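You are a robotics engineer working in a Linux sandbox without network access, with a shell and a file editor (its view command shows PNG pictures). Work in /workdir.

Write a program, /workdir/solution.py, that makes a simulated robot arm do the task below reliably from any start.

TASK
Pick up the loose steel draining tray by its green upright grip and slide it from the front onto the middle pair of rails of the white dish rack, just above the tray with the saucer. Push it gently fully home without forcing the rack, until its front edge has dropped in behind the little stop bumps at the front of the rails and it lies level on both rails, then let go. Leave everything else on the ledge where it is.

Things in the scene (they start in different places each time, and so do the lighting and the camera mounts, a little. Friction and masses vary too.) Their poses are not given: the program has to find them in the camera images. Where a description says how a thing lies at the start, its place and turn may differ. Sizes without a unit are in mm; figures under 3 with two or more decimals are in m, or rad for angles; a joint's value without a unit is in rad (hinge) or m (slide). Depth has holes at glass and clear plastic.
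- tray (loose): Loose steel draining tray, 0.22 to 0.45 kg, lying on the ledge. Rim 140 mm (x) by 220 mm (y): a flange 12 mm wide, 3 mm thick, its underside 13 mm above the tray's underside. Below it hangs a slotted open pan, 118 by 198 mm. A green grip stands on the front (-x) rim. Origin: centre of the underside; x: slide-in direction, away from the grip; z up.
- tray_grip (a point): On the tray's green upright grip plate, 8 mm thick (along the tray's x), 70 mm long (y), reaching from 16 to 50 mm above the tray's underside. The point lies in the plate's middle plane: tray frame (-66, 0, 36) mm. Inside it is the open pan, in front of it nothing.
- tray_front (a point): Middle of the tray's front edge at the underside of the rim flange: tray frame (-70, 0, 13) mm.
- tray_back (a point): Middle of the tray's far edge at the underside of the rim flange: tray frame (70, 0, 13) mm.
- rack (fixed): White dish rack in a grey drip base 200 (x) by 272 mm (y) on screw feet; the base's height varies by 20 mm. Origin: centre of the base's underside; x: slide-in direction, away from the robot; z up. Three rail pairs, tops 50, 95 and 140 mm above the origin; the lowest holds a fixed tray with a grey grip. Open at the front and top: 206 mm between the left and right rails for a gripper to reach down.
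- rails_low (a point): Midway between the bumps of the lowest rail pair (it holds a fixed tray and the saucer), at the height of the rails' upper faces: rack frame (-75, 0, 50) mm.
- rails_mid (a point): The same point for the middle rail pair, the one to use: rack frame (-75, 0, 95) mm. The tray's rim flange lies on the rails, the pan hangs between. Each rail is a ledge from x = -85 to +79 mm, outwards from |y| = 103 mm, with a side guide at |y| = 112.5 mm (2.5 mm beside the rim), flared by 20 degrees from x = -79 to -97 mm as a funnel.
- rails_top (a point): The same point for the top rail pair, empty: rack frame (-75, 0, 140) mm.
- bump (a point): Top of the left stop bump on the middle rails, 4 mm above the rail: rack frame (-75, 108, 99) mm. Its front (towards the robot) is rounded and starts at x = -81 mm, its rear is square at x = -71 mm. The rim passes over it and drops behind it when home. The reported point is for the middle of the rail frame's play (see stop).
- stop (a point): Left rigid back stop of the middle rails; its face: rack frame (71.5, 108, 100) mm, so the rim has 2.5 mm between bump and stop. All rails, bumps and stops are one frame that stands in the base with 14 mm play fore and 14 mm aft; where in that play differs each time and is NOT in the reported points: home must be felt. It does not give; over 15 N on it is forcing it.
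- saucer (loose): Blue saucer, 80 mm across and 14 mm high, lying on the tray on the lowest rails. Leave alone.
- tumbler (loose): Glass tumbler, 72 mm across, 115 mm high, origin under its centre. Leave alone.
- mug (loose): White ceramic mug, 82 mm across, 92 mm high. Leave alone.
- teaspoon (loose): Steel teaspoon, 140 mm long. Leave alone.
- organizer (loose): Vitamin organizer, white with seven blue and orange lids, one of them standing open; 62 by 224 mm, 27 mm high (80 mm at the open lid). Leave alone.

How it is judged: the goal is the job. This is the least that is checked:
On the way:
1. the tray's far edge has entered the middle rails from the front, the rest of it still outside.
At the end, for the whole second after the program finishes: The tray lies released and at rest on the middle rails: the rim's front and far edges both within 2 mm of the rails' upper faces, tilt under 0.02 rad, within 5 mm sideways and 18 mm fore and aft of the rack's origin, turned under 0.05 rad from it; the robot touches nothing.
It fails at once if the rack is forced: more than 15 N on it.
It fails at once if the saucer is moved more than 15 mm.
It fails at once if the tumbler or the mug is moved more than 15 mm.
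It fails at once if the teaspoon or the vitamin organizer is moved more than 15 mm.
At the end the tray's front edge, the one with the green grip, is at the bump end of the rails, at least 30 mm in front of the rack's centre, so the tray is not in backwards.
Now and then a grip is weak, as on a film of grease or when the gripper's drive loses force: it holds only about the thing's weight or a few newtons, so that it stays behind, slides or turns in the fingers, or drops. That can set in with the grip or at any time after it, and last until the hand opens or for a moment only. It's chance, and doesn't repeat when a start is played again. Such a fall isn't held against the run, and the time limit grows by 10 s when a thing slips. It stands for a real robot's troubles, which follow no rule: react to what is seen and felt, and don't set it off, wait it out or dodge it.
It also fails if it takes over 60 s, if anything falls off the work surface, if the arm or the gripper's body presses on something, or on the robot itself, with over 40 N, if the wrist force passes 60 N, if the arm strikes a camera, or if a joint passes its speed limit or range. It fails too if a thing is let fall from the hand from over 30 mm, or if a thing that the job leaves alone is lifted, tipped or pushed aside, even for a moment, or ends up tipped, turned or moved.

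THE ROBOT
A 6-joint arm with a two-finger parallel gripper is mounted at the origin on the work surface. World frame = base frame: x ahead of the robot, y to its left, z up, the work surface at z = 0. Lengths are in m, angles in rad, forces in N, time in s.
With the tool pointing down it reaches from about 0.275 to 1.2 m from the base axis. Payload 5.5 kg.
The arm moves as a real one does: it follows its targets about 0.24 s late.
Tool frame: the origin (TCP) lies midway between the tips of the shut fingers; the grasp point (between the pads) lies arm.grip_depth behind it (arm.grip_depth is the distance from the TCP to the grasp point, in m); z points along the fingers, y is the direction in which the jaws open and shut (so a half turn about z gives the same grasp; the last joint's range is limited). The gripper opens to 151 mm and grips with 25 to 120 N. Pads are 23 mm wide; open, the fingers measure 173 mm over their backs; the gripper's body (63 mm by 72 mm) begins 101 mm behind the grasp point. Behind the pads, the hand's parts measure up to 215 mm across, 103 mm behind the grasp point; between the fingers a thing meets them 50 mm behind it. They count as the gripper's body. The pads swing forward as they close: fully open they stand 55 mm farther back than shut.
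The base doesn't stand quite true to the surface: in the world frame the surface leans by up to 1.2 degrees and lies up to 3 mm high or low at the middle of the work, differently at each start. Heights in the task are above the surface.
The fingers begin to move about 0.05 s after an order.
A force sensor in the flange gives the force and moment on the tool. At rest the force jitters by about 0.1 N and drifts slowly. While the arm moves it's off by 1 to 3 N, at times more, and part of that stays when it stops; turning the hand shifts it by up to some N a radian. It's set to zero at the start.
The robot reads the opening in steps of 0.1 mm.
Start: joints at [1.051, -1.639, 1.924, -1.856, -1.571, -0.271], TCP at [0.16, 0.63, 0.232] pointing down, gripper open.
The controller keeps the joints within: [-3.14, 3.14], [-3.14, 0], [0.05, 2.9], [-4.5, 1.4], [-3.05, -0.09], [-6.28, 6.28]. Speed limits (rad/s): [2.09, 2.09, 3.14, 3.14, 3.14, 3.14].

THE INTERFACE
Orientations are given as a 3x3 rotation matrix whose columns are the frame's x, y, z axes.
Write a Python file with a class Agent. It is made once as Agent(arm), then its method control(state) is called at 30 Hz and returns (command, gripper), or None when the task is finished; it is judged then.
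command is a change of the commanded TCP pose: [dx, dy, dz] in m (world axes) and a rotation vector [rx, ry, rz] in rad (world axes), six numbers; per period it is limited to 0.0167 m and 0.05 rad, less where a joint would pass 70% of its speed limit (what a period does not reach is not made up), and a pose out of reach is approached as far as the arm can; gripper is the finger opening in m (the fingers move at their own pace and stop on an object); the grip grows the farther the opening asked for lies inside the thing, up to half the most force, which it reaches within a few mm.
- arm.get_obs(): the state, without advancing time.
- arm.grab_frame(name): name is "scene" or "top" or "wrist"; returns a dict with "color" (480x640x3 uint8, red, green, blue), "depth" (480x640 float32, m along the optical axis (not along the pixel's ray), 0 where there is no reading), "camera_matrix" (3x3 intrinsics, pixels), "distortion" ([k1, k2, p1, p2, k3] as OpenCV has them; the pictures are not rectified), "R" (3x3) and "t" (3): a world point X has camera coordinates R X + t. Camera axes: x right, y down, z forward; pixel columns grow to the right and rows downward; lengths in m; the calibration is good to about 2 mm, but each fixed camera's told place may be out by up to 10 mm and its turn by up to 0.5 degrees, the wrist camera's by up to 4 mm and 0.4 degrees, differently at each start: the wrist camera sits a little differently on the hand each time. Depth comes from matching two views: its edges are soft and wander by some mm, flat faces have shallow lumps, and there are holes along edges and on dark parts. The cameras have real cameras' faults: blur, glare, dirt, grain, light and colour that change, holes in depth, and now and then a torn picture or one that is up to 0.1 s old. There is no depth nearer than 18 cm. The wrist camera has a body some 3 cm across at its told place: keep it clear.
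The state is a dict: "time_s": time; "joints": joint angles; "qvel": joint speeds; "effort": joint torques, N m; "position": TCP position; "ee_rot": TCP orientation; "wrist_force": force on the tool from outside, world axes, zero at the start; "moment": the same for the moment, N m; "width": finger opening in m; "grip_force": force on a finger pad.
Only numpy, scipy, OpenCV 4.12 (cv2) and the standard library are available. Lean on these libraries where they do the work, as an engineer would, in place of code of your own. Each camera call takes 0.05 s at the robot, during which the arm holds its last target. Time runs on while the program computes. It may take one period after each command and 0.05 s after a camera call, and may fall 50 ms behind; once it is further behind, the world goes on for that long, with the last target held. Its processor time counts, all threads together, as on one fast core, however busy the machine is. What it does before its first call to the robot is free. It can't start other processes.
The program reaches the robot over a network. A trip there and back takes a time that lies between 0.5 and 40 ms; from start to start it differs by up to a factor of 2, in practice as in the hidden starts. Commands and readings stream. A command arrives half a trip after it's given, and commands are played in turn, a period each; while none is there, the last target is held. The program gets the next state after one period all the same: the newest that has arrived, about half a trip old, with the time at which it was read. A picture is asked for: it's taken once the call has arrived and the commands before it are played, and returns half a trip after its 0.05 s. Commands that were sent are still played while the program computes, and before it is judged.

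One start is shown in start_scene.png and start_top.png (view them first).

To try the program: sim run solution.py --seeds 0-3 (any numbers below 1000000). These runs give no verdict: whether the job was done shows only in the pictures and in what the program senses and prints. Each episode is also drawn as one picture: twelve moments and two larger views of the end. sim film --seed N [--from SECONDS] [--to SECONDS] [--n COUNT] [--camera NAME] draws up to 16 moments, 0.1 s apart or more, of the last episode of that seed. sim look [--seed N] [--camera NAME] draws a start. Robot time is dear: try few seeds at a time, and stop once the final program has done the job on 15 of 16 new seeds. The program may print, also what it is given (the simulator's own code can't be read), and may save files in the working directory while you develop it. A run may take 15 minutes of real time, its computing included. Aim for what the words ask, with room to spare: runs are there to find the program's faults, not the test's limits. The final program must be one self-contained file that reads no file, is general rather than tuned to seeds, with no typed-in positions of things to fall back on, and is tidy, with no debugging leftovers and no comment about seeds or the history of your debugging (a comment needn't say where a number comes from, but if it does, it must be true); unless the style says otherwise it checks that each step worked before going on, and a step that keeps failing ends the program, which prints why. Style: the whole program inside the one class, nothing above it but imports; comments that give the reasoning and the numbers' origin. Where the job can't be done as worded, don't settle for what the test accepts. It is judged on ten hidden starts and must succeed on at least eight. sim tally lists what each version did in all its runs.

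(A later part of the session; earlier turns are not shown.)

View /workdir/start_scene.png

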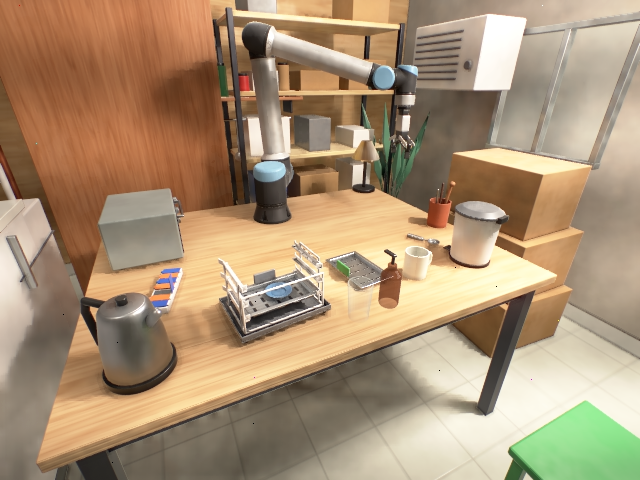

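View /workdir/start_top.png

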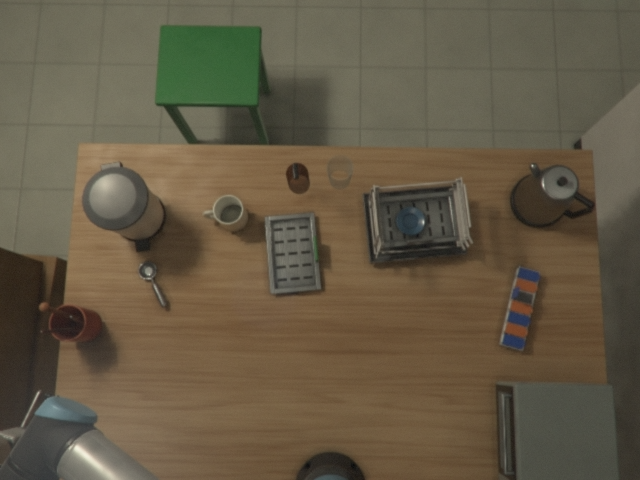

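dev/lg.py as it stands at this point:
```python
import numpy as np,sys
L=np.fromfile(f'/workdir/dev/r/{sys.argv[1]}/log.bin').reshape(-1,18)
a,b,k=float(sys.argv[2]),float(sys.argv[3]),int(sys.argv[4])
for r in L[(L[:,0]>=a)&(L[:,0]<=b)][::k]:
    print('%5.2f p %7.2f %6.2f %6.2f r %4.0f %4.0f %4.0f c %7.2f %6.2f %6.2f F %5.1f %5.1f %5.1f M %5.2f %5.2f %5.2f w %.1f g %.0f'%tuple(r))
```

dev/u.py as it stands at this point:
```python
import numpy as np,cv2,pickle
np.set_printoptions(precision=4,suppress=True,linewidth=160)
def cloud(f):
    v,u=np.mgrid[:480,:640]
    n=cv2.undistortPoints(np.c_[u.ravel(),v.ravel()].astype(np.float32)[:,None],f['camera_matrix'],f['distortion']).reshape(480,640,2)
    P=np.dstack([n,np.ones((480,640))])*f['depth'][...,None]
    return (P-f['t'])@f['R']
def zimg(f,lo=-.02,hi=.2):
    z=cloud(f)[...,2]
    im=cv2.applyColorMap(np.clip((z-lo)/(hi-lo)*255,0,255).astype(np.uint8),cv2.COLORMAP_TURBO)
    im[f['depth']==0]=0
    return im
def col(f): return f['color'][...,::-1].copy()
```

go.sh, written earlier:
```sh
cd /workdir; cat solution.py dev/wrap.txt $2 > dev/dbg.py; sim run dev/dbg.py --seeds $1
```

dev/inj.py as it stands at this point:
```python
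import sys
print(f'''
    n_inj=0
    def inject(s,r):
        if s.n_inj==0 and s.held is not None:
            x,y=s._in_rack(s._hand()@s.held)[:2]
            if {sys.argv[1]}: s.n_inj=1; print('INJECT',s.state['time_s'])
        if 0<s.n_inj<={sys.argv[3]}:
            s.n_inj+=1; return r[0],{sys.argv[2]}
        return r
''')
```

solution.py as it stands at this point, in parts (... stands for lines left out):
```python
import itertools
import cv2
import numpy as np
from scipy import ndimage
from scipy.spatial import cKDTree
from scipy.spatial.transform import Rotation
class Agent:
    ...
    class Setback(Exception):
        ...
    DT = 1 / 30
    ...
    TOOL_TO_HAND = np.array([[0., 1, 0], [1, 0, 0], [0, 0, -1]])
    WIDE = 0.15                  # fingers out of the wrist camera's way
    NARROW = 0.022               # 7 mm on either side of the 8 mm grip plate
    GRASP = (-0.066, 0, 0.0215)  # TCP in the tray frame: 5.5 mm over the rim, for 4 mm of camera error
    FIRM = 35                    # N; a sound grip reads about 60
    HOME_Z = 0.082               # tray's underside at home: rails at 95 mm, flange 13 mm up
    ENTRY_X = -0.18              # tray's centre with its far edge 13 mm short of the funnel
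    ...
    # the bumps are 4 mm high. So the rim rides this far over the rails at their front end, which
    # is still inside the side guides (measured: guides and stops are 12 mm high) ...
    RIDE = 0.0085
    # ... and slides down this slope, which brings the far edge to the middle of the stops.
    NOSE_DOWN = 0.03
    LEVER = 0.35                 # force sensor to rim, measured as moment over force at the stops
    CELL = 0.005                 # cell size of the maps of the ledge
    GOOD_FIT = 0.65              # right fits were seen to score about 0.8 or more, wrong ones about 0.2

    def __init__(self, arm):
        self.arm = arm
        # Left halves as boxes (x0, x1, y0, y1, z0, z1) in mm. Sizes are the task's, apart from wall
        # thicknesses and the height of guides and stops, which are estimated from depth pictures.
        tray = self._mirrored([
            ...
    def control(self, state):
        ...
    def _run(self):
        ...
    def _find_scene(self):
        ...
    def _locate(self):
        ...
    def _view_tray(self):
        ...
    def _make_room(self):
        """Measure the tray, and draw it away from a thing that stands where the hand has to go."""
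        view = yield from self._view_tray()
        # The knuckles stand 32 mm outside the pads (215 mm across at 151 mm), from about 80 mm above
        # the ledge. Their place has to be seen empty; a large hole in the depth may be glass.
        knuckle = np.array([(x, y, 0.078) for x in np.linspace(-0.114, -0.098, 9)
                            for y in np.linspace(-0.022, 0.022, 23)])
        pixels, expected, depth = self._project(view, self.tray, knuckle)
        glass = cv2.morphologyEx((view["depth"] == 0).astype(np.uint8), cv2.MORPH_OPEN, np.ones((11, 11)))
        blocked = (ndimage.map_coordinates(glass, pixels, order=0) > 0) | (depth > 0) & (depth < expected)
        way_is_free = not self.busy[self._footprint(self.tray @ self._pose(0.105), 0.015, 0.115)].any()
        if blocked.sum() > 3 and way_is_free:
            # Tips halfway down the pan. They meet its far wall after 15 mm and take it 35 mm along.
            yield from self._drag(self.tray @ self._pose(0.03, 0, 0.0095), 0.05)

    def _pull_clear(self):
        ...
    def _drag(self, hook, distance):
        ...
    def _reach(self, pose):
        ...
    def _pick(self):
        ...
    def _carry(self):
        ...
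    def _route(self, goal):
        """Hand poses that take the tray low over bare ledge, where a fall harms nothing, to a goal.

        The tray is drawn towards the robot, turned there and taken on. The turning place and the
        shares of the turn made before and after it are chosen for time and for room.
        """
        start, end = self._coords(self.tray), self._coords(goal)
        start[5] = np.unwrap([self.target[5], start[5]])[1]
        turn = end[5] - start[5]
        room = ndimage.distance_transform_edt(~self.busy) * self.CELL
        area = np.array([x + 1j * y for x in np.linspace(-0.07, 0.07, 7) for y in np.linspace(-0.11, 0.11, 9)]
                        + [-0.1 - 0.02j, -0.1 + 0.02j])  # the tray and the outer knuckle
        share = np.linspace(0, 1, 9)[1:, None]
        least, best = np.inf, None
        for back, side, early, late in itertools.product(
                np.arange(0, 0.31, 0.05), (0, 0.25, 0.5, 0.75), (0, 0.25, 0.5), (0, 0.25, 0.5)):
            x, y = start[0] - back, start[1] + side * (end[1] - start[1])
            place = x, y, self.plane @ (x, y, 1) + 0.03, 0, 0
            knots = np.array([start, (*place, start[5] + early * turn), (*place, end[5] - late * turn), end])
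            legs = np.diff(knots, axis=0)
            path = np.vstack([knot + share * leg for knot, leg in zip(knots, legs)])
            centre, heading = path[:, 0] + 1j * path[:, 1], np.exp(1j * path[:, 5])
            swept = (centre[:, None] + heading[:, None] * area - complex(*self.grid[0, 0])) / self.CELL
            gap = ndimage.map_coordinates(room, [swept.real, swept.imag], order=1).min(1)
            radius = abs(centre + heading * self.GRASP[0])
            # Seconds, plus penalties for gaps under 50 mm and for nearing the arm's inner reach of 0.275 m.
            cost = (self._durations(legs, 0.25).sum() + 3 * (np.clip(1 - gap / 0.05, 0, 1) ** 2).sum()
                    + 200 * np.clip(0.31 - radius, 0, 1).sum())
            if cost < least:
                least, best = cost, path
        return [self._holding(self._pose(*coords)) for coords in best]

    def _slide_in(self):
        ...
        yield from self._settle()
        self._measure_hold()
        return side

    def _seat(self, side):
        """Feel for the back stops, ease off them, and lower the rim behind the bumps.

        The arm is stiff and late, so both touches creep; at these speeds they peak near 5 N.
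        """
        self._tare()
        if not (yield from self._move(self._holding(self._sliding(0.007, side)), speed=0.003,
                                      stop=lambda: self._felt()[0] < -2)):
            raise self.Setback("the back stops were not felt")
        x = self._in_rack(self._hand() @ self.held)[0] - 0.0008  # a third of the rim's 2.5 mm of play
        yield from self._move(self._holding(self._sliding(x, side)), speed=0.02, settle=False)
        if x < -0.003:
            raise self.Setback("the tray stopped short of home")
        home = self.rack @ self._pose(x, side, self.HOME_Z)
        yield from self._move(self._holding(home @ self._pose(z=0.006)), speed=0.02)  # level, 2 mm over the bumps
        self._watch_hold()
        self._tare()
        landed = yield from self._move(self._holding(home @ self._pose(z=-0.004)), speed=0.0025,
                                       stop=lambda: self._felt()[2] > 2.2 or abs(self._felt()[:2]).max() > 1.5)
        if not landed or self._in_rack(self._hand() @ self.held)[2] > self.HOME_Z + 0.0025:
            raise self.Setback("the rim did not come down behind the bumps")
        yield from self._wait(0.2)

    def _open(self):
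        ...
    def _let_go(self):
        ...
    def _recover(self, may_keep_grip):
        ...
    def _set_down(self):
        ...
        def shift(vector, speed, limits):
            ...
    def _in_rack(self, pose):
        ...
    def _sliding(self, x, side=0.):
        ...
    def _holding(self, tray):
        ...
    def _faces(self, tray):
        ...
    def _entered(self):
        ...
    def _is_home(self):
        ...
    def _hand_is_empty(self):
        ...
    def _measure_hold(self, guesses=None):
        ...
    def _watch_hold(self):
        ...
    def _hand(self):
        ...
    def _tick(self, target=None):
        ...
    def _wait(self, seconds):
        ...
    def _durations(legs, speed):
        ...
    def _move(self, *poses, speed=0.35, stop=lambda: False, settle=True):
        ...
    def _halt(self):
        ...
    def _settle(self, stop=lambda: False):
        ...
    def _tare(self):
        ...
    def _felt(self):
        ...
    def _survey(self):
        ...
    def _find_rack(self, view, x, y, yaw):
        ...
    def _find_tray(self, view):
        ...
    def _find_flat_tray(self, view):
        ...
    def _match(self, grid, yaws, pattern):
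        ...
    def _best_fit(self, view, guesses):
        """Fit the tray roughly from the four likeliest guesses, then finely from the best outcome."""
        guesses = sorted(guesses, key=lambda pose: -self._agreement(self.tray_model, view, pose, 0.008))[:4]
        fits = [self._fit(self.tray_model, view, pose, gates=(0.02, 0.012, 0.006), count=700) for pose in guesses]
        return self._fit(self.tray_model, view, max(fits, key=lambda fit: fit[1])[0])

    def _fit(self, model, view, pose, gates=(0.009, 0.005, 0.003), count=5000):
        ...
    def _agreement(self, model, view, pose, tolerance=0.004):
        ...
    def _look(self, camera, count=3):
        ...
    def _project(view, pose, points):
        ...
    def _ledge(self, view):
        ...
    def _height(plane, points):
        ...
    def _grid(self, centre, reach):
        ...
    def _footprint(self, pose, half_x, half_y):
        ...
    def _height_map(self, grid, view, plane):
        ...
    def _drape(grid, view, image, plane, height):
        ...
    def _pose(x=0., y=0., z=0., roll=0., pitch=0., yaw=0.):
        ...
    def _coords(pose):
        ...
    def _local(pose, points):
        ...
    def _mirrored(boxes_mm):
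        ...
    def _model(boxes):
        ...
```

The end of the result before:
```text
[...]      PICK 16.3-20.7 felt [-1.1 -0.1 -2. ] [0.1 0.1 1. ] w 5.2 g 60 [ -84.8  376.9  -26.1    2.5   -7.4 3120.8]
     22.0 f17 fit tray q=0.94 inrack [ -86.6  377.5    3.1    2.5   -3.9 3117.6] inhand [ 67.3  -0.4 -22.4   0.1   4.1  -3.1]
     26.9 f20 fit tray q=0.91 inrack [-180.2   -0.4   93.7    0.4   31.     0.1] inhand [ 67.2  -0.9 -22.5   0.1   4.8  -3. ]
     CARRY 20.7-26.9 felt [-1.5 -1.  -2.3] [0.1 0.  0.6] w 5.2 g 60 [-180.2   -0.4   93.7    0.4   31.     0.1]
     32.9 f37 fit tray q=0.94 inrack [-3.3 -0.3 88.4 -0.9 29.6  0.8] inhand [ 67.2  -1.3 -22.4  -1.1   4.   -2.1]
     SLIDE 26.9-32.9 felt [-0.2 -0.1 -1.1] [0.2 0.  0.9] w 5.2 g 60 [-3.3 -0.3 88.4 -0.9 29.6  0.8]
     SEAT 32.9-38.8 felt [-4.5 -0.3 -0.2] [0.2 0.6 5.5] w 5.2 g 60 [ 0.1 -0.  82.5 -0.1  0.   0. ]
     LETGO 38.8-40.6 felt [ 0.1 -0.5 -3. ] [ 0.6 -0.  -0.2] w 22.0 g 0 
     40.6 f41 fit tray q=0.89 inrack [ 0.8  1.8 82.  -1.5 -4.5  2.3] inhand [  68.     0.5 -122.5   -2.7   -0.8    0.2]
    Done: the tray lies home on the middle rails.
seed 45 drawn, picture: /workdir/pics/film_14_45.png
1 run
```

```bash
cd /workdir; python3 dev/lg.py 52609 11.9 13.6 2; cd dev; cat > k.py <<'E'
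import sys,glob;sys.path.insert(0,'/workdir')
from u import *
from solution import Agent
class A:
    def grab_frame(s,n): s.i+=1; return s.F[s.i%len(s.F)]
a=A();a.i=0;g=Agent(a);rows=[]
for tag,h in(('52609',13),('91845',16),('72725',13)):
    F=[pickle.load(open(f,'rb')) for f in sorted(glob.glob(f'r/{tag}/*.pkl'))]
    a.F=F[:3];r,t=g._survey();g.tray=g._pose(*t[:2],yaw=t[2])
    a.F=F[8:11];v=g._look('wrist');T,q=g._find_flat_tray(v)
    kn=np.array([(x,y,.078) for x in(-.114,-.098) for y in(-.022,.022)])
    px,_,_=g._project(v,T,kn);c=col(F[10]);z=zimg(v,-.02,.12)
    for p in px.T:
        for im in(c,z): cv2.circle(im,(int(p[1]),int(p[0])),1,(255,0,255),-1)
    rows.append(np.hstack([cv2.resize(im[60:300,100:420],None,fx=2,fy=2) for im in(c,z)]+[col(F[h])]))
cv2.imwrite('m.png',np.vstack(rows))
E
python3 k.py
```

View /workdir/dev/m.png

```text
11.93 p  -99.11 424.65  20.39 r   -1   -3 3048 c  -99.14 424.66  10.09 F  -1.0   5.0  -0.0 M  0.23  0.02 -0.07 w 22.0 g 0
11.99 p  -99.09 424.65  17.54 r   -1   -3 3048 c  -99.14 424.66   9.91 F  -1.4   4.4   0.3 M  0.20  0.05 -0.06 w 22.0 g 0
12.06 p  -99.13 424.63  15.09 r   -1   -3 3048 c  -99.14 424.66   9.91 F  -1.8   4.7   0.8 M  0.23  0.06 -0.05 w 22.0 g 0
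12.12 p  -99.15 424.65  13.28 r   -1   -3 3048 c  -99.14 424.66   9.91 F  -1.3   4.6   0.2 M  0.22  0.04 -0.06 w 22.0 g 0
12.19 p  -99.20 424.63  11.98 r   -1   -3 3048 c  -99.14 424.66   9.91 F  -1.2   4.9   0.5 M  0.25  0.03 -0.09 w 22.0 g 0
12.26 p  -99.17 424.67  11.18 r   -1   -3 3048 c  -99.14 424.66   9.91 F  -1.1   4.8   0.7 M  0.22  0.04 -0.06 w 22.0 g 0
12.32 p  -99.17 424.64  10.66 r   -1   -3 3048 c  -99.14 424.66   9.91 F  -1.4   4.4   0.4 M  0.23  0.04 -0.06 w 22.0 g 0
12.39 p  -99.14 424.66  10.36 r   -1   -3 3048 c  -99.14 424.66   9.91 F  -1.4   4.4   0.6 M  0.23  0.05 -0.05 w 22.0 g 0
12.46 p  -99.14 424.67  10.19 r   -1   -2 3048 c  -99.14 424.66   9.91 F  -1.6   4.2   0.8 M  0.23  0.04 -0.06 w 22.0 g 0
12.53 p  -99.13 424.65  10.10 r   -1   -2 3048 c  -99.14 424.66   9.91 F  -1.2   4.6   0.7 M  0.23  0.05 -0.06 w 22.0 g 0
12.59 p  -99.13 424.65  10.00 r   -1   -2 3048 c  -99.14 424.66  10.04 F  -1.3   4.5   0.6 M  0.23  0.05 -0.06 w 20.7 g 0
12.66 p  -99.14 424.68   9.98 r   -1   -2 3048 c  -99.14 424.66  10.30 F  -1.1   4.4   0.5 M  0.22  0.04 -0.06 w 18.7 g 0
12.72 p  -99.13 424.68   9.96 r   -1   -2 3048 c  -99.14 424.66  10.56 F  -1.2   4.3   0.4 M  0.22  0.05 -0.05 w 16.8 g 0
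12.79 p  -99.13 424.65  10.02 r   -1   -2 3048 c  -99.14 424.66  10.82 F  -1.2   4.5   0.3 M  0.22  0.04 -0.07 w 14.9 g 0
12.86 p  -99.13 424.66  10.13 r   -1   -2 3048 c  -99.14 424.66  11.08 F  -1.2   4.4   0.5 M  0.23  0.04 -0.06 w 13.1 g 0
12.93 p  -99.13 424.65  10.30 r   -1   -2 3048 c  -99.14 424.66  11.34 F  -1.1   5.1   0.8 M  0.24  0.04 -0.07 w 11.2 g 0
12.99 p  -99.09 424.66  10.53 r   -1   -2 3048 c  -99.14 424.65  11.60 F   2.8   4.3  -0.1 M  0.18 -1.21 -0.08 w 9.3 g 1
13.06 p  -99.05 424.67  10.80 r   -1   -2 3048 c  -99.14 424.65  11.86 F  -1.6   4.9   5.4 M  0.26  0.22 -0.17 w 7.5 g 11
13.12 p  -99.10 424.70  11.01 r   -1   -2 3048 c  -99.14 424.65  12.12 F  -1.8   4.5   5.8 M  0.23  0.20 -0.10 w 6.2 g 35
13.19 p  -99.11 424.70  11.25 r   -1   -2 3048 c  -99.14 424.65  12.38 F  -1.4   3.8   6.0 M  0.20  0.23 -0.08 w 5.1 g 58
13.26 p  -99.19 424.64  11.41 r   -1   -3 3048 c  -99.14 424.65  12.38 F   0.0   4.6  -2.1 M  0.27 -0.17 -0.08 w 4.8 g 60
13.32 p  -99.30 424.64  11.55 r   -1   -3 3048 c  -99.14 424.65  12.38 F  -0.5   4.7  -2.2 M  0.30 -0.14 -0.09 w 4.8 g 60
13.39 p -164.92 430.87 -11.33 r   -1   -2 3048 c -164.70 430.90  -9.83 F  -0.5   4.7  -2.5 M  0.31 -0.09 -0.09 w 4.8 g 60
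13.46 p -164.93 430.88 -11.18 r   -1   -2 3048 c -164.72 430.89  -7.75 F  -0.2   4.9  -2.5 M  0.32 -0.07 -0.11 w 4.8 g 60
13.53 p -164.98 430.87 -11.00 r   -1   -3 3048 c -164.75 430.86  -4.49 F  -0.1   4.7  -2.5 M  0.30 -0.07 -0.11 w 4.8 g 60
13.59 p -165.10 430.84 -10.54 r   -1   -3 3048 c -164.79 430.83  -0.04 F  -0.3   4.4  -3.3 M  0.24 -0.13 -0.08 w 4.8 g 60
```

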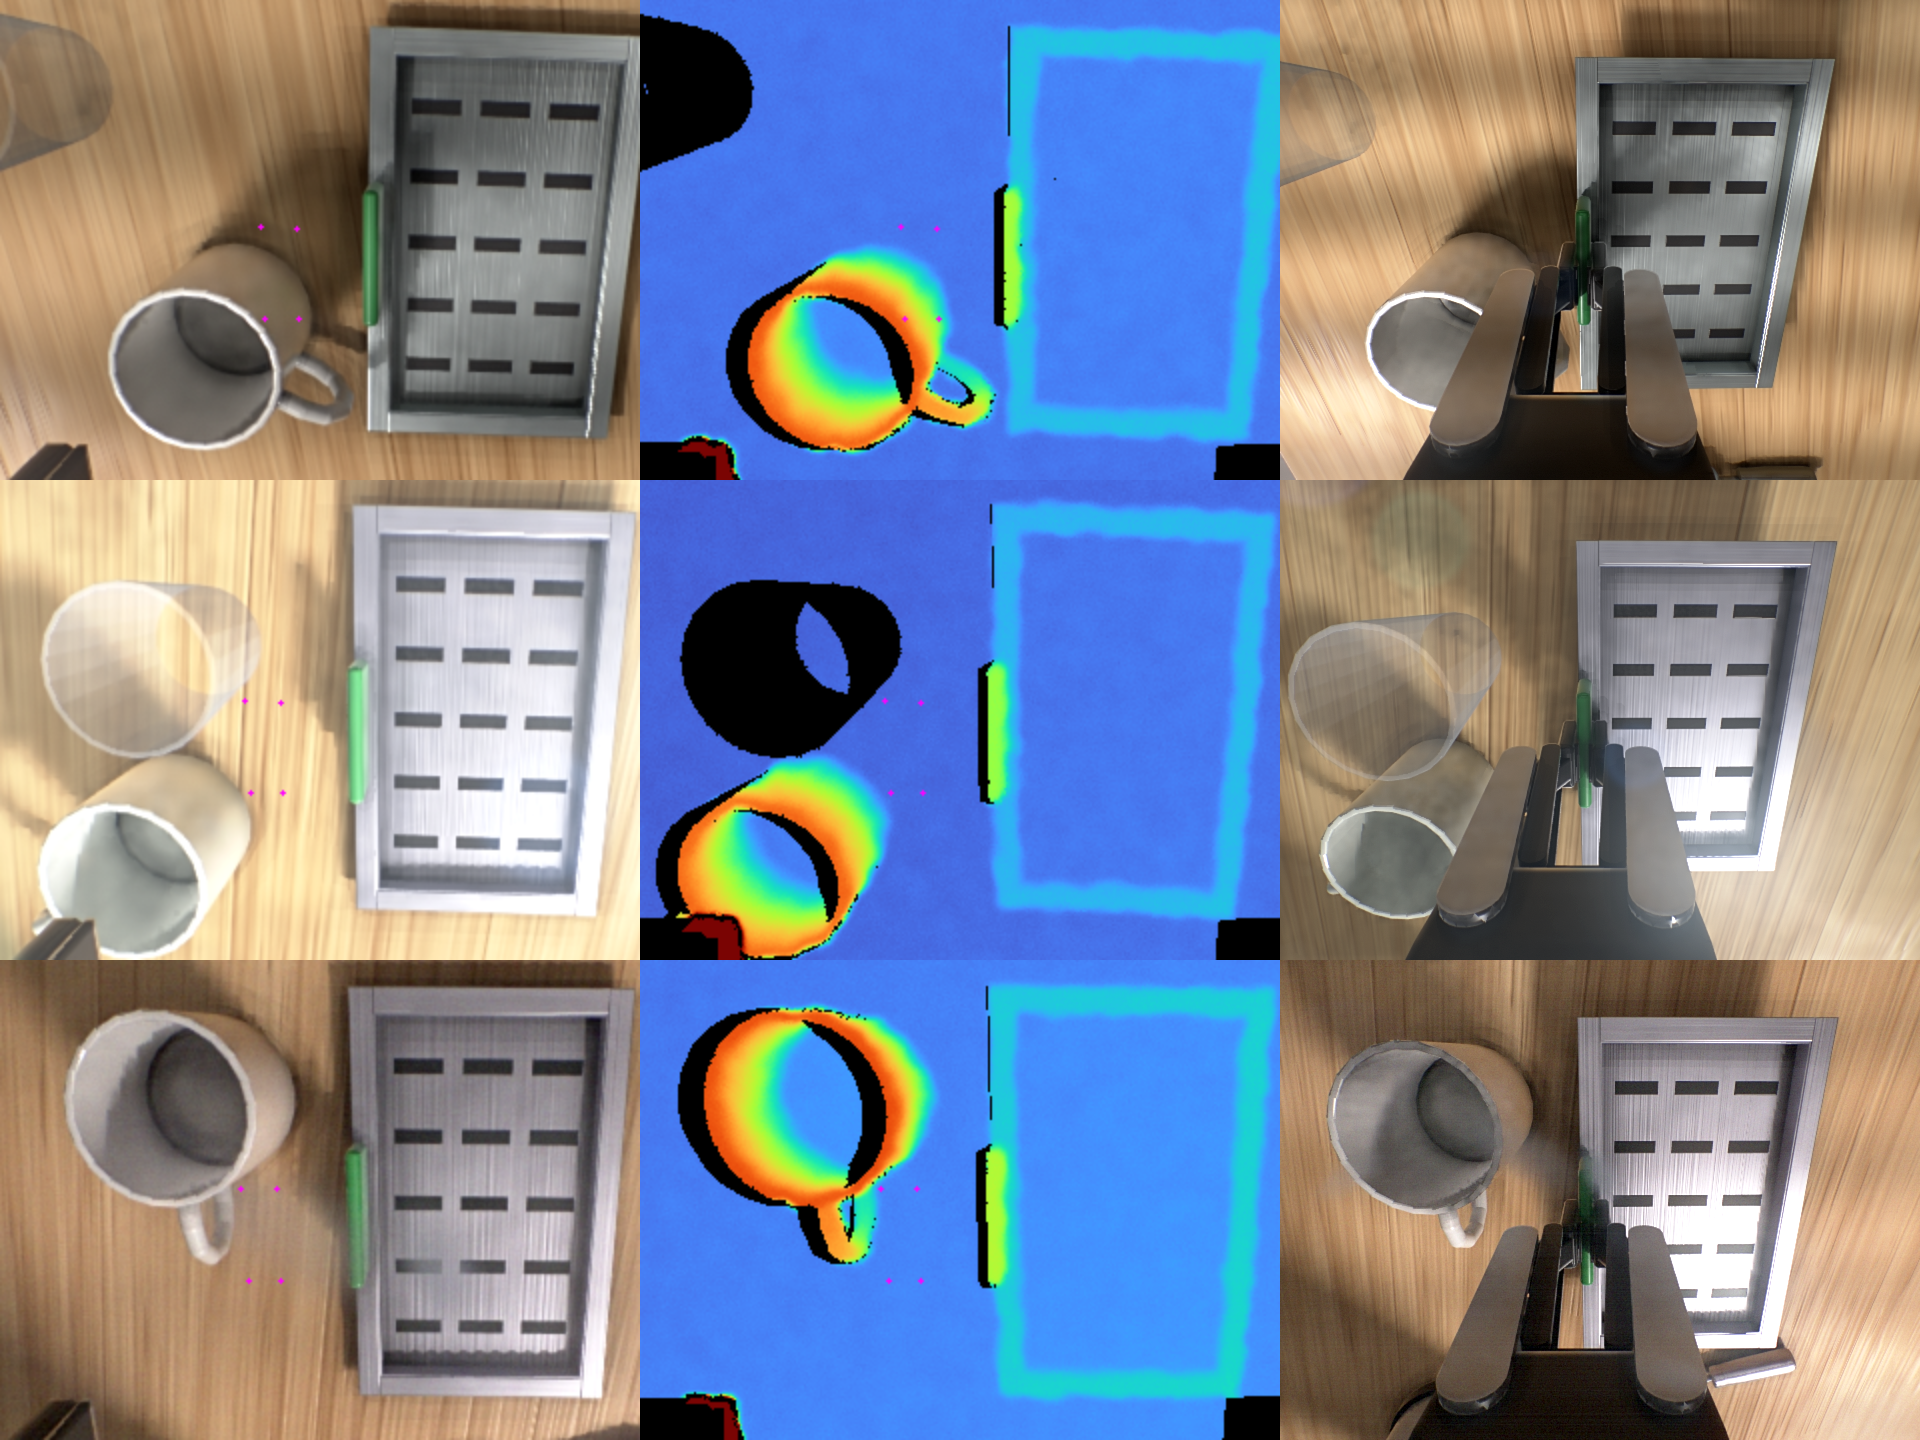

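```bash
cd /workdir; python3 - <<'E'
s=open('solution.py').read()
def R(a,b):
    global s
    assert a in s,a
    s=s.replace(a,b)
R('''the ledge. Their place has to be seen empty; a large hole in the depth may be glass.
        knuckle = np.array([(x, y, 0.078) for x in np.linspace(-0.114, -0.098, 9)
                            for y in np.linspace(-0.022, 0.022, 23)])''','''the ledge. Their place and 10 mm more must be seen empty; a large hole in the depth may be glass.
        knuckle = np.array([(x, y, 0.07) for x in np.linspace(-0.119, -0.099, 11)
                            for y in np.linspace(-0.028, 0.028, 29)])''')
open('solution.py','w').write(s)
E
cat > dev/inj2.py <<'E'
import sys
print(f'''
    n_inj=0
    def inject(s,r):
        if s.n_inj==0 and s.held is not None:
            x,y=s._in_rack(s._hand()@s.held)[:2]
            if {sys.argv[1]}: s.n_inj=1; print('INJECT',s.state['time_s'])
        if s.n_inj==1:
            if r[1]>{sys.argv[2]}: s.n_inj=2
            else: return r[0],{sys.argv[2]}
        return r
''')
E
bash dev/go.sh 16 | grep -v match
python3 dev/inj2.py "abs(y)<.1" 0.0075 > dev/i.txt; bash dev/go.sh 48 dev/i.txt| grep -v match
python3 dev/inj2.py "abs(y)<.01 and x>-.1" 0.0075 > dev/i.txt; bash dev/go.sh 11 dev/i.txt| grep -v match
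```

```text
seed 16: ran (42.18 s, 1.17 s of it while the program computed)
  peaks (forces smoothed over 0.04 s; joint_speed as a share of its limit): {'wrist_N': 5.09, 'joint_speed': 0.42}
  printed:
    TAG /workdir/dev/r/52609
     4.4 f8 fit rack q=0.77 inrack [ 698.1 -182.5   13.7   -6.2    2.2  -60.3] inhand [  72.    37.4 -216.3   -6.2    2.3   39.8]
     8.3 f11 fit tray q=0.91 inrack [-163.2  431.5  -11.5   -1.3   -2.2 3044.9] inhand [  42.1   -0.3 -210.1    5.1   -3.8  -24.6]
     16.3 f14 fit tray q=0.94 inrack [-197.6  434.5  -11.1   -0.7   -3.4 3042.7] inhand [  49.3    0.3 -129.4    5.7   -5.    -2.2]
     DRAG 8.3-16.3 felt [-2.8 -0.2 -2.3] [0.6 0.3 2.1] w -0.0 g 0 
     PICK 16.3-20.6 felt [-3.6 -0.2 -2.6] [0.5 0.6 6.6] w 4.8 g 60 [-197.6  434.5  -11.1   -0.7   -3.4 3042.7]
     22.0 f17 fit tray q=0.94 inrack [-198.4  434.1   17.     0.     7.7 3039.7] inhand [ 66.3   0.1 -23.2   0.3  12.   -3. ]
     26.5 f20 fit tray q=0.93 inrack [-180.4   -0.2   93.5   -0.    31.1    0.6] inhand [ 66.2  -0.3 -23.1  -0.3  12.4  -2.4]
     CARRY 20.6-26.5 felt [-1.4 -1.1 -3.2] [ 0.4  1.3 -0.4] w 4.6 g 60 [-180.4   -0.2   93.5   -0.    31.1    0.6]
     32.8 f37 fit tray q=0.96 inrack [-3.5 -0.  88.1 -0.5 29.9 -0.5] inhand [ 66.1  -0.6 -23.1  -1.1  11.5  -2.9]
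     SLIDE 26.5-32.8 felt [-0.4 -0.2 -0.5] [0.3 0.1 1.2] w 4.6 g 60 [-3.5 -0.  88.1 -0.5 29.9 -0.5]
     SEAT 32.8-38.7 felt [-4.7 -0.4 -0.9] [0.1 0.6 5.5] w 4.6 g 61 [-0.   0.1 82.3  0.1  0.3  0. ]
     LETGO 38.7-40.5 felt [ 0.3 -0.6 -5.5] [ 1.5 -0.1  0.5] w 22.0 g 0 
     40.5 f41 fit tray q=0.89 inrack [ 0.3  0.8 82.  -1.1 -4.4  2. ] inhand [  66.5    0.2 -123.2   -2.4    6.5   -0.9]
    Done: the tray lies home on the middle rails.
seed 16 drawn, picture: /workdir/pics/film_15_16.png
1 run
seed 48: ran (47.14 s, 1.68 s of it while the program computed)
  peaks (forces smoothed over 0.04 s; joint_speed as a share of its limit): {'wrist_N': 4.62, 'joint_speed': 0.53}
  printed:
    TAG /workdir/dev/r/72355
     4.7 f8 fit rack q=0.79 inrack [ 685.9 -151.1   15.6   -3.7    4.    79.1] inhand [  57.    44.3 -214.4   -3.8    4.    29.2]
     7.2 f11 fit tray q=0.89 inrack [  -45.3   256.3   -22.5     4.3    -5.3 -1082.7] inhand [  47.2    6.6 -217.7   -1.    -6.7   42.7]
     PICK 7.2-12.2 felt [-0.2 -0.1 -2.5] [0.6 0.7 1.8] w 5.2 g 60 [  -45.3   256.3   -22.5     4.3    -5.3 -1082.7]
     13.5 f14 fit tray q=0.95 inrack [  -48.2   257.      8.8     5.2     4.2 -1087.8] inhand [ 64.2  -1.7 -23.    1.6   9.   -5. ]
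    INJECT 16.1583
     CARRY 12.2-16.3 felt [-1.7 -0.4 -2.5] [-0.   0.7  0.4] w 7.1 g 22 [-235.1   72.3   73.2    1.4   22.2 -140.6]
    Setback at 16.3 s: the grip gave way.
     SETDOWN 17.0-22.0 felt [-0.1 -0.  -1.5] [0.2 0.1 1.4] w 7.5 g 10 [-220.3   19.8  -20.2    0.8   28.1  -37.9]
     LETGO 22.0-23.8 felt [-2.3 -0.3  0.1] [0.3 0.  3.3] w 22.0 g 0 
     23.8 f17 fit tray q=0.94 inrack [-218.9   20.7  -20.5    1.5   -4.3  -37.2] inhand [  65.4   -0.6 -123.     2.6  -23.    -4.2]
     PICK 23.8-28.1 felt [-0.3 -0.3 -2.5] [0.3 0.4 0.9] w 5.2 g 60 [-218.9   20.7  -20.5    1.5   -4.3  -37.2]
     29.4 f20 fit tray q=0.93 inrack [-219.7   19.9    8.4    2.8    6.9  -42.4] inhand [ 64.1  -1.  -23.2   0.6  10.5  -5.2]
     31.7 f23 fit tray q=0.93 inrack [-180.2    0.    93.6    0.1   30.9    1. ] inhand [ 64.2  -1.3 -23.2   0.3  10.9  -4.2]
     CARRY 28.1-31.7 felt [-1.6 -0.1 -2.8] [0.2 0.2 0.5] w 5.1 g 60 [-180.2    0.    93.6    0.1   30.9    1. ]
     37.6 f40 fit tray q=0.96 inrack [-3.5  0.3 88.2 -0.3 29.  -2.4] inhand [ 64.   -1.2 -23.2  -0.4   9.3  -6.6]
     SLIDE 31.7-37.6 felt [-0.3 -0.1 -1.1] [0.3 0.1 0.7] w 5.1 g 60 [-3.5  0.3 88.2 -0.3 29.  -2.4]
     SEAT 37.6-43.7 felt [-4.2 -0.3 -0.6] [0.3 0.5 5.2] w 5.1 g 61 [-0.3  0.  81.5  0.1  0.1 -0.1]
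     LETGO 43.7-45.5 felt [ 0.1 -0.4 -3.9] [ 0.6 -0.1  0.1] w 22.0 g 0 
     45.5 f44 fit tray q=0.91 inrack [-0.5  0.7 81.5  0.1 -4.4  0.8] inhand [  64.    -0.6 -122.8   -0.6    4.7   -5.6]
    Done: the tray lies home on the middle rails.
seed 48 drawn, picture: /workdir/pics/film_16_48.png
1 run
seed 11: ran (43.52 s, 1.23 s of it while the program computed)
  peaks (forces smoothed over 0.04 s; joint_speed as a share of its limit): {'wrist_N': 3.77, 'joint_speed': 0.4}
  printed:
    TAG /workdir/dev/r/85528
     4.1 f8 fit rack q=0.78 inrack [ 660.6 -172.    18.7   -4.8  -14.3 -184.9] inhand [  76.1   24.  -211.3   -4.7  -14.3   15.1]
     7.0 f11 fit tray q=0.87 inrack [-126.   435.7  -21.2   -4.9    3.2 -703.5] inhand [  46.7    3.2 -216.4    0.8  -10.8   27.3]
     PICK 7.0-12.1 felt [-0.5 -0.1 -1.3] [0.3 0.5 2.2] w 4.9 g 60 [-126.   435.7  -21.2   -4.9    3.2 -703.5]
     13.4 f14 fit tray q=0.95 inrack [-124.2  434.1    7.8   -4.4    7.2 -704. ] inhand [ 68.2   0.3 -23.    1.5   3.6  -0.5]
     17.3 f17 fit tray q=0.94 inrack [-180.3   -0.    93.6    0.1   30.8    0.9] inhand [ 68.2   0.2 -22.9   1.4   3.9   0.4]
     CARRY 12.1-17.3 felt [-0.9 -0.9 -2.2] [0.2 0.7 0.4] w 4.9 g 60 [-180.3   -0.    93.6    0.1   30.8    0.9]
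    INJECT 20.5917
     SLIDE 17.3-20.7 felt [-0.3 -0.1 -0.6] [0.2 0.  0.8] w 7.5 g 10 [-91.7   0.   91.    0.1  30.5  -0. ]
    Setback at 20.7 s: the grip gave way.
     SETDOWN 21.3-25.1 felt [-0.1 -0.1 -1.3] [0.2 0.  0.3] w 7.5 g 9 [-30.3   0.1  87.7   0.3  31.1  -0. ]
     LETGO 25.1-26.9 felt [-0.2 -0.  -0.1] [0.4 0.2 4.2] w 22.0 g 0 
     26.9 f29 fit tray q=0.89 inrack [-29.9   1.1  85.2   1.2  48.8  -3.7] inhand [  68.3    1.4 -125.4    2.7   22.2   -3.3]
     32.1 f32 fit tray q=0.93 inrack [-30.5  -0.8  89.2   0.8  35.7   0.8] inhand [ 68.2  -0.9 -23.1   0.6   4.5   0.8]
     PICK 26.9-32.1 felt [-0.5 -0.1 -2.7] [0.5 0.1 2. ] w 4.9 g 60 [-30.5  -0.8  89.2   0.8  35.7   0.8]
     34.0 f38 fit tray q=0.95 inrack [-3.3 -0.  88.3  0.1 29.5 -0.3] inhand [ 68.2  -1.  -23.    0.6   3.4   0.5]
     SLIDE 32.1-34.0 felt [-0.3 -0.  -0.8] [0.2 0.1 0.2] w 4.9 g 60 [-3.3 -0.  88.3  0.1 29.5 -0.3]
     SEAT 34.0-40.1 felt [-3.8 -0.2 -0.6] [0.  0.6 5.9] w 4.9 g 61 [-0.1 -0.  81.8 -0.1  0.   0. ]
     LETGO 40.1-41.9 felt [ 0.8 -0.4 -4.5] [ 1.3 -0.2 -0.8] w 22.0 g 0 
     41.9 f42 fit tray q=0.93 inrack [ 0.5  0.6 81.9  0.7 -2.2  1.6] inhand [  68.9   -0.3 -122.5    1.4    0.8    2.1]
    Done: the tray lies home on the middle rails.
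seed 11 drawn, picture: /workdir/pics/film_17_11.png
1 run
```

```bash
cd /workdir; python3 - <<'E'
s=open('solution.py').read()
def R(a,b):
    global s
    assert a in s,a
    s=s.replace(a,b)
R("GOOD_FIT = 0.65              # right fits were seen to score about 0.8 or more, wrong ones about 0.2",
  "GOOD_FIT = 0.6               # measured: right fits score over 0.75, wrong ones up to 0.3")
R('''        return self._fit(self.tray_model, view, max(fits, key=lambda fit: fit[1])[0])
''','''        # The fixed tray, 37 mm above the rack's origin, has the same shape and must not be taken for it.
        fits = [fit for fit in fits if np.linalg.norm(self._in_rack(fit[0])[:3] - (0, 0, 0.037)) > 0.025]
        if not fits:
            return None, 0.
        return self._fit(self.tray_model, view, max(fits, key=lambda fit: fit[1])[0])
''')
R("they peak near 5 N","they peak at 4 to 7 N")
R("(ndimage.map_coordinates(glass, pixels, order=0) > 0) | (depth > 0) & (depth < expected)","(ndimage.map_coordinates(glass, pixels, order=0) > 0) | ((depth > 0) & (depth < expected))")
open('solution.py','w').write(s)
E
cat > dev/i.txt <<'E'
    def _find_rack(s,*a):
        p,q=super()._find_rack(*a); return p@s._pose(0.0015,-0.003,0.001,yaw=-0.007),q
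E
bash dev/go.sh 58 dev/i.txt | grep -v match
cd dev; cat > rt.py <<'E'
from u import *
import glob
T=[]
for f in sorted(glob.glob('r/*/route*.pk'))[:8]:
    G,B,P=pickle.load(open(f,'rb'));im=cv2.resize(np.dstack([B*255]*3).astype(np.uint8),None,fx=2,fy=2)
    for p in P:
        c=(np.array([[-.07,-.11],[.07,-.11],[.07,.11],[-.07,.11]])@p[:2,:2].T+p[:2,3]-G[0,0])/.0025
        cv2.polylines(im,[c[:,::-1].astype(np.int32)],True,(0,200,0))
    T.append(im[::-1,::-1])
T+=[T[0]*0]*(9-len(T))
cv2.imwrite('m.png',np.vstack([np.hstack(T[i*3:i*3+3]) for i in range(3)]))
E
python3 rt.py
```

View /workdir/dev/m.png

```text
seed 58: ran (40.58 s, 1.37 s of it while the program computed)
  peaks (forces smoothed over 0.04 s; joint_speed as a share of its limit): {'wrist_N': 3.83, 'joint_speed': 0.38}
  printed:
    TAG /workdir/dev/r/69394
     4.1 f8 fit rack q=0.74 inrack [ 688.  -115.3    8.2   13.7   15.2 -113.4] inhand [  57.2   33.2 -221.8   13.6   15.2  -13.3]
     7.4 f11 fit tray q=0.88 inrack [-107.5  353.   -15.     0.3   -2.2 2397.8] inhand [  34.7    3.4 -209.4    0.5  -22.5   53.6]
     15.3 f14 fit tray q=0.94 inrack [-131.9  375.3  -15.2    1.3   -1.6 2400.5] inhand [  47.9    0.2 -129.4    1.6  -22.     2.8]
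     DRAG 7.4-15.3 felt [-1.  -0.  -1.8] [0.2 0.2 1.8] w 0.0 g 0 
     PICK 15.3-19.7 felt [-0.4 -0.5 -2.2] [0.3 0.  1.4] w 4.6 g 60 [-131.9  375.3  -15.2    1.3   -1.6 2400.5]
     21.0 f17 fit tray q=0.92 inrack [-132.1  374.5   13.8    1.6    5.5 2404.4] inhand [ 64.8   0.4 -23.7  -0.3   7.6   3.9]
     25.2 f20 fit tray q=0.91 inrack [-180.2   -0.3   93.7   -0.1   31.3    0.7] inhand [ 64.8   0.1 -23.6  -0.6   8.4   4.7]
     CARRY 19.7-25.2 felt [-0.7 -0.6 -1.9] [0.  1.7 1.1] w 4.6 g 60 [-180.2   -0.3   93.7   -0.1   31.3    0.7]
     31.1 f37 fit tray q=0.97 inrack [-3.5  1.1 88.3 -0.1 29.7  0.2] inhand [ 64.6   0.7 -23.6  -1.    7.7   4.9]
     SLIDE 25.2-31.1 felt [-0.4 -0.1 -1.1] [0.1 0.8 0.8] w 4.6 g 60 [-3.5  1.1 88.3 -0.1 29.7  0.2]
     SEAT 31.1-37.2 felt [-2.8 -1.  -0.3] [0.3 1.6 7.2] w 4.6 g 61 [-2.2  0.5 80.2  0.3  0.1  0.2]
     LETGO 37.2-38.9 felt [ 0.9 -1.7 -4.6] [ 1.5 -0.4 -1.5] w 22.0 g 0 
     38.9 f41 fit tray q=0.93 inrack [-2.   0.8 80.7  1.4 -3.   5.7] inhand [  64.8    1.  -122.8   -0.1    4.4   10.5]
    Done: the tray lies home on the middle rails.
seed 58 drawn, picture: /workdir/pics/film_18_58.png
1 run
```

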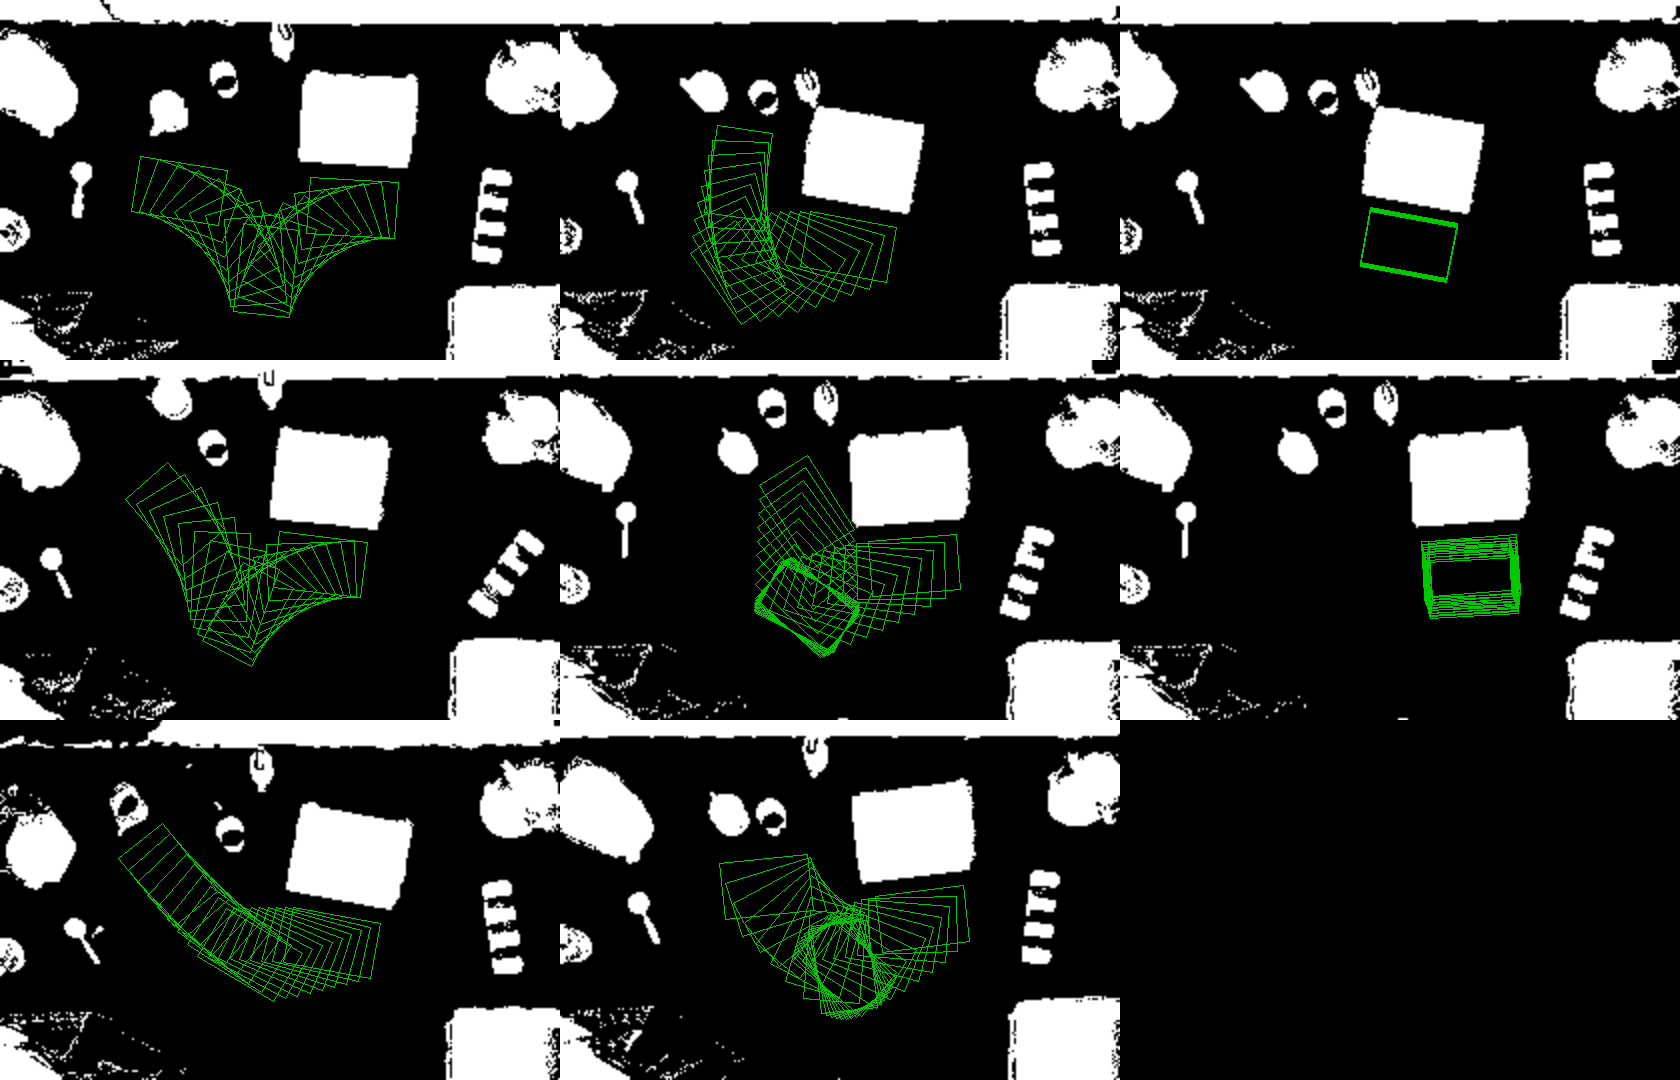

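```bash
cd /workdir; sed -i 's/np.arange(0, 0.31, 0.05), (0, 0.25, 0.5, 0.75)/np.arange(0, 0.31, 0.05), (-0.2, 0, 0.25, 0.5, 0.75)/; s/right fits score over 0.75/right fits score over 0.7/' solution.py; grep -n "(-0.2, 0\|over 0.7" solution.py; awk 'length>120' solution.py; sim run solution.py --seeds 100-103
```

```text
43:    GOOD_FIT = 0.6               # measured: right fits score over 0.7, wrong ones up to 0.3
259:                np.arange(0, 0.31, 0.05), (-0.2, 0, 0.25, 0.5, 0.75), (0, 0.25, 0.5), (0, 0.25, 0.5)):
seed 100: ran (34.43 s, 1.12 s of it while the program computed)
  peaks (forces smoothed over 0.04 s; joint_speed as a share of its limit): {'wrist_N': 4.54, 'joint_speed': 0.37}
  printed:
    Done: the tray lies home on the middle rails.
seed 101: ran (33.98 s, 1.02 s of it while the program computed)
  peaks (forces smoothed over 0.04 s; joint_speed as a share of its limit): {'wrist_N': 4.94, 'joint_speed': 0.58}
  printed:
    Done: the tray lies home on the middle rails.
seed 102: ran (34.51 s, 0.94 s of it while the program computed)
  peaks (forces smoothed over 0.04 s; joint_speed as a share of its limit): {'wrist_N': 4.63, 'joint_speed': 0.46}
  printed:
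    Done: the tray lies home on the middle rails.
seed 103: ran (34.35 s, 1.03 s of it while the program computed)
  peaks (forces smoothed over 0.04 s; joint_speed as a share of its limit): {'wrist_N': 4.84, 'joint_speed': 0.44}
  printed:
    Done: the tray lies home on the middle rails.
seed 100 drawn, picture: /workdir/pics/film_22_100.png
seed 101 drawn, picture: /workdir/pics/film_22_101.png
seed 102 drawn, picture: /workdir/pics/film_22_102.png
seed 103 drawn, picture: /workdir/pics/film_22_103.png
4 run
```

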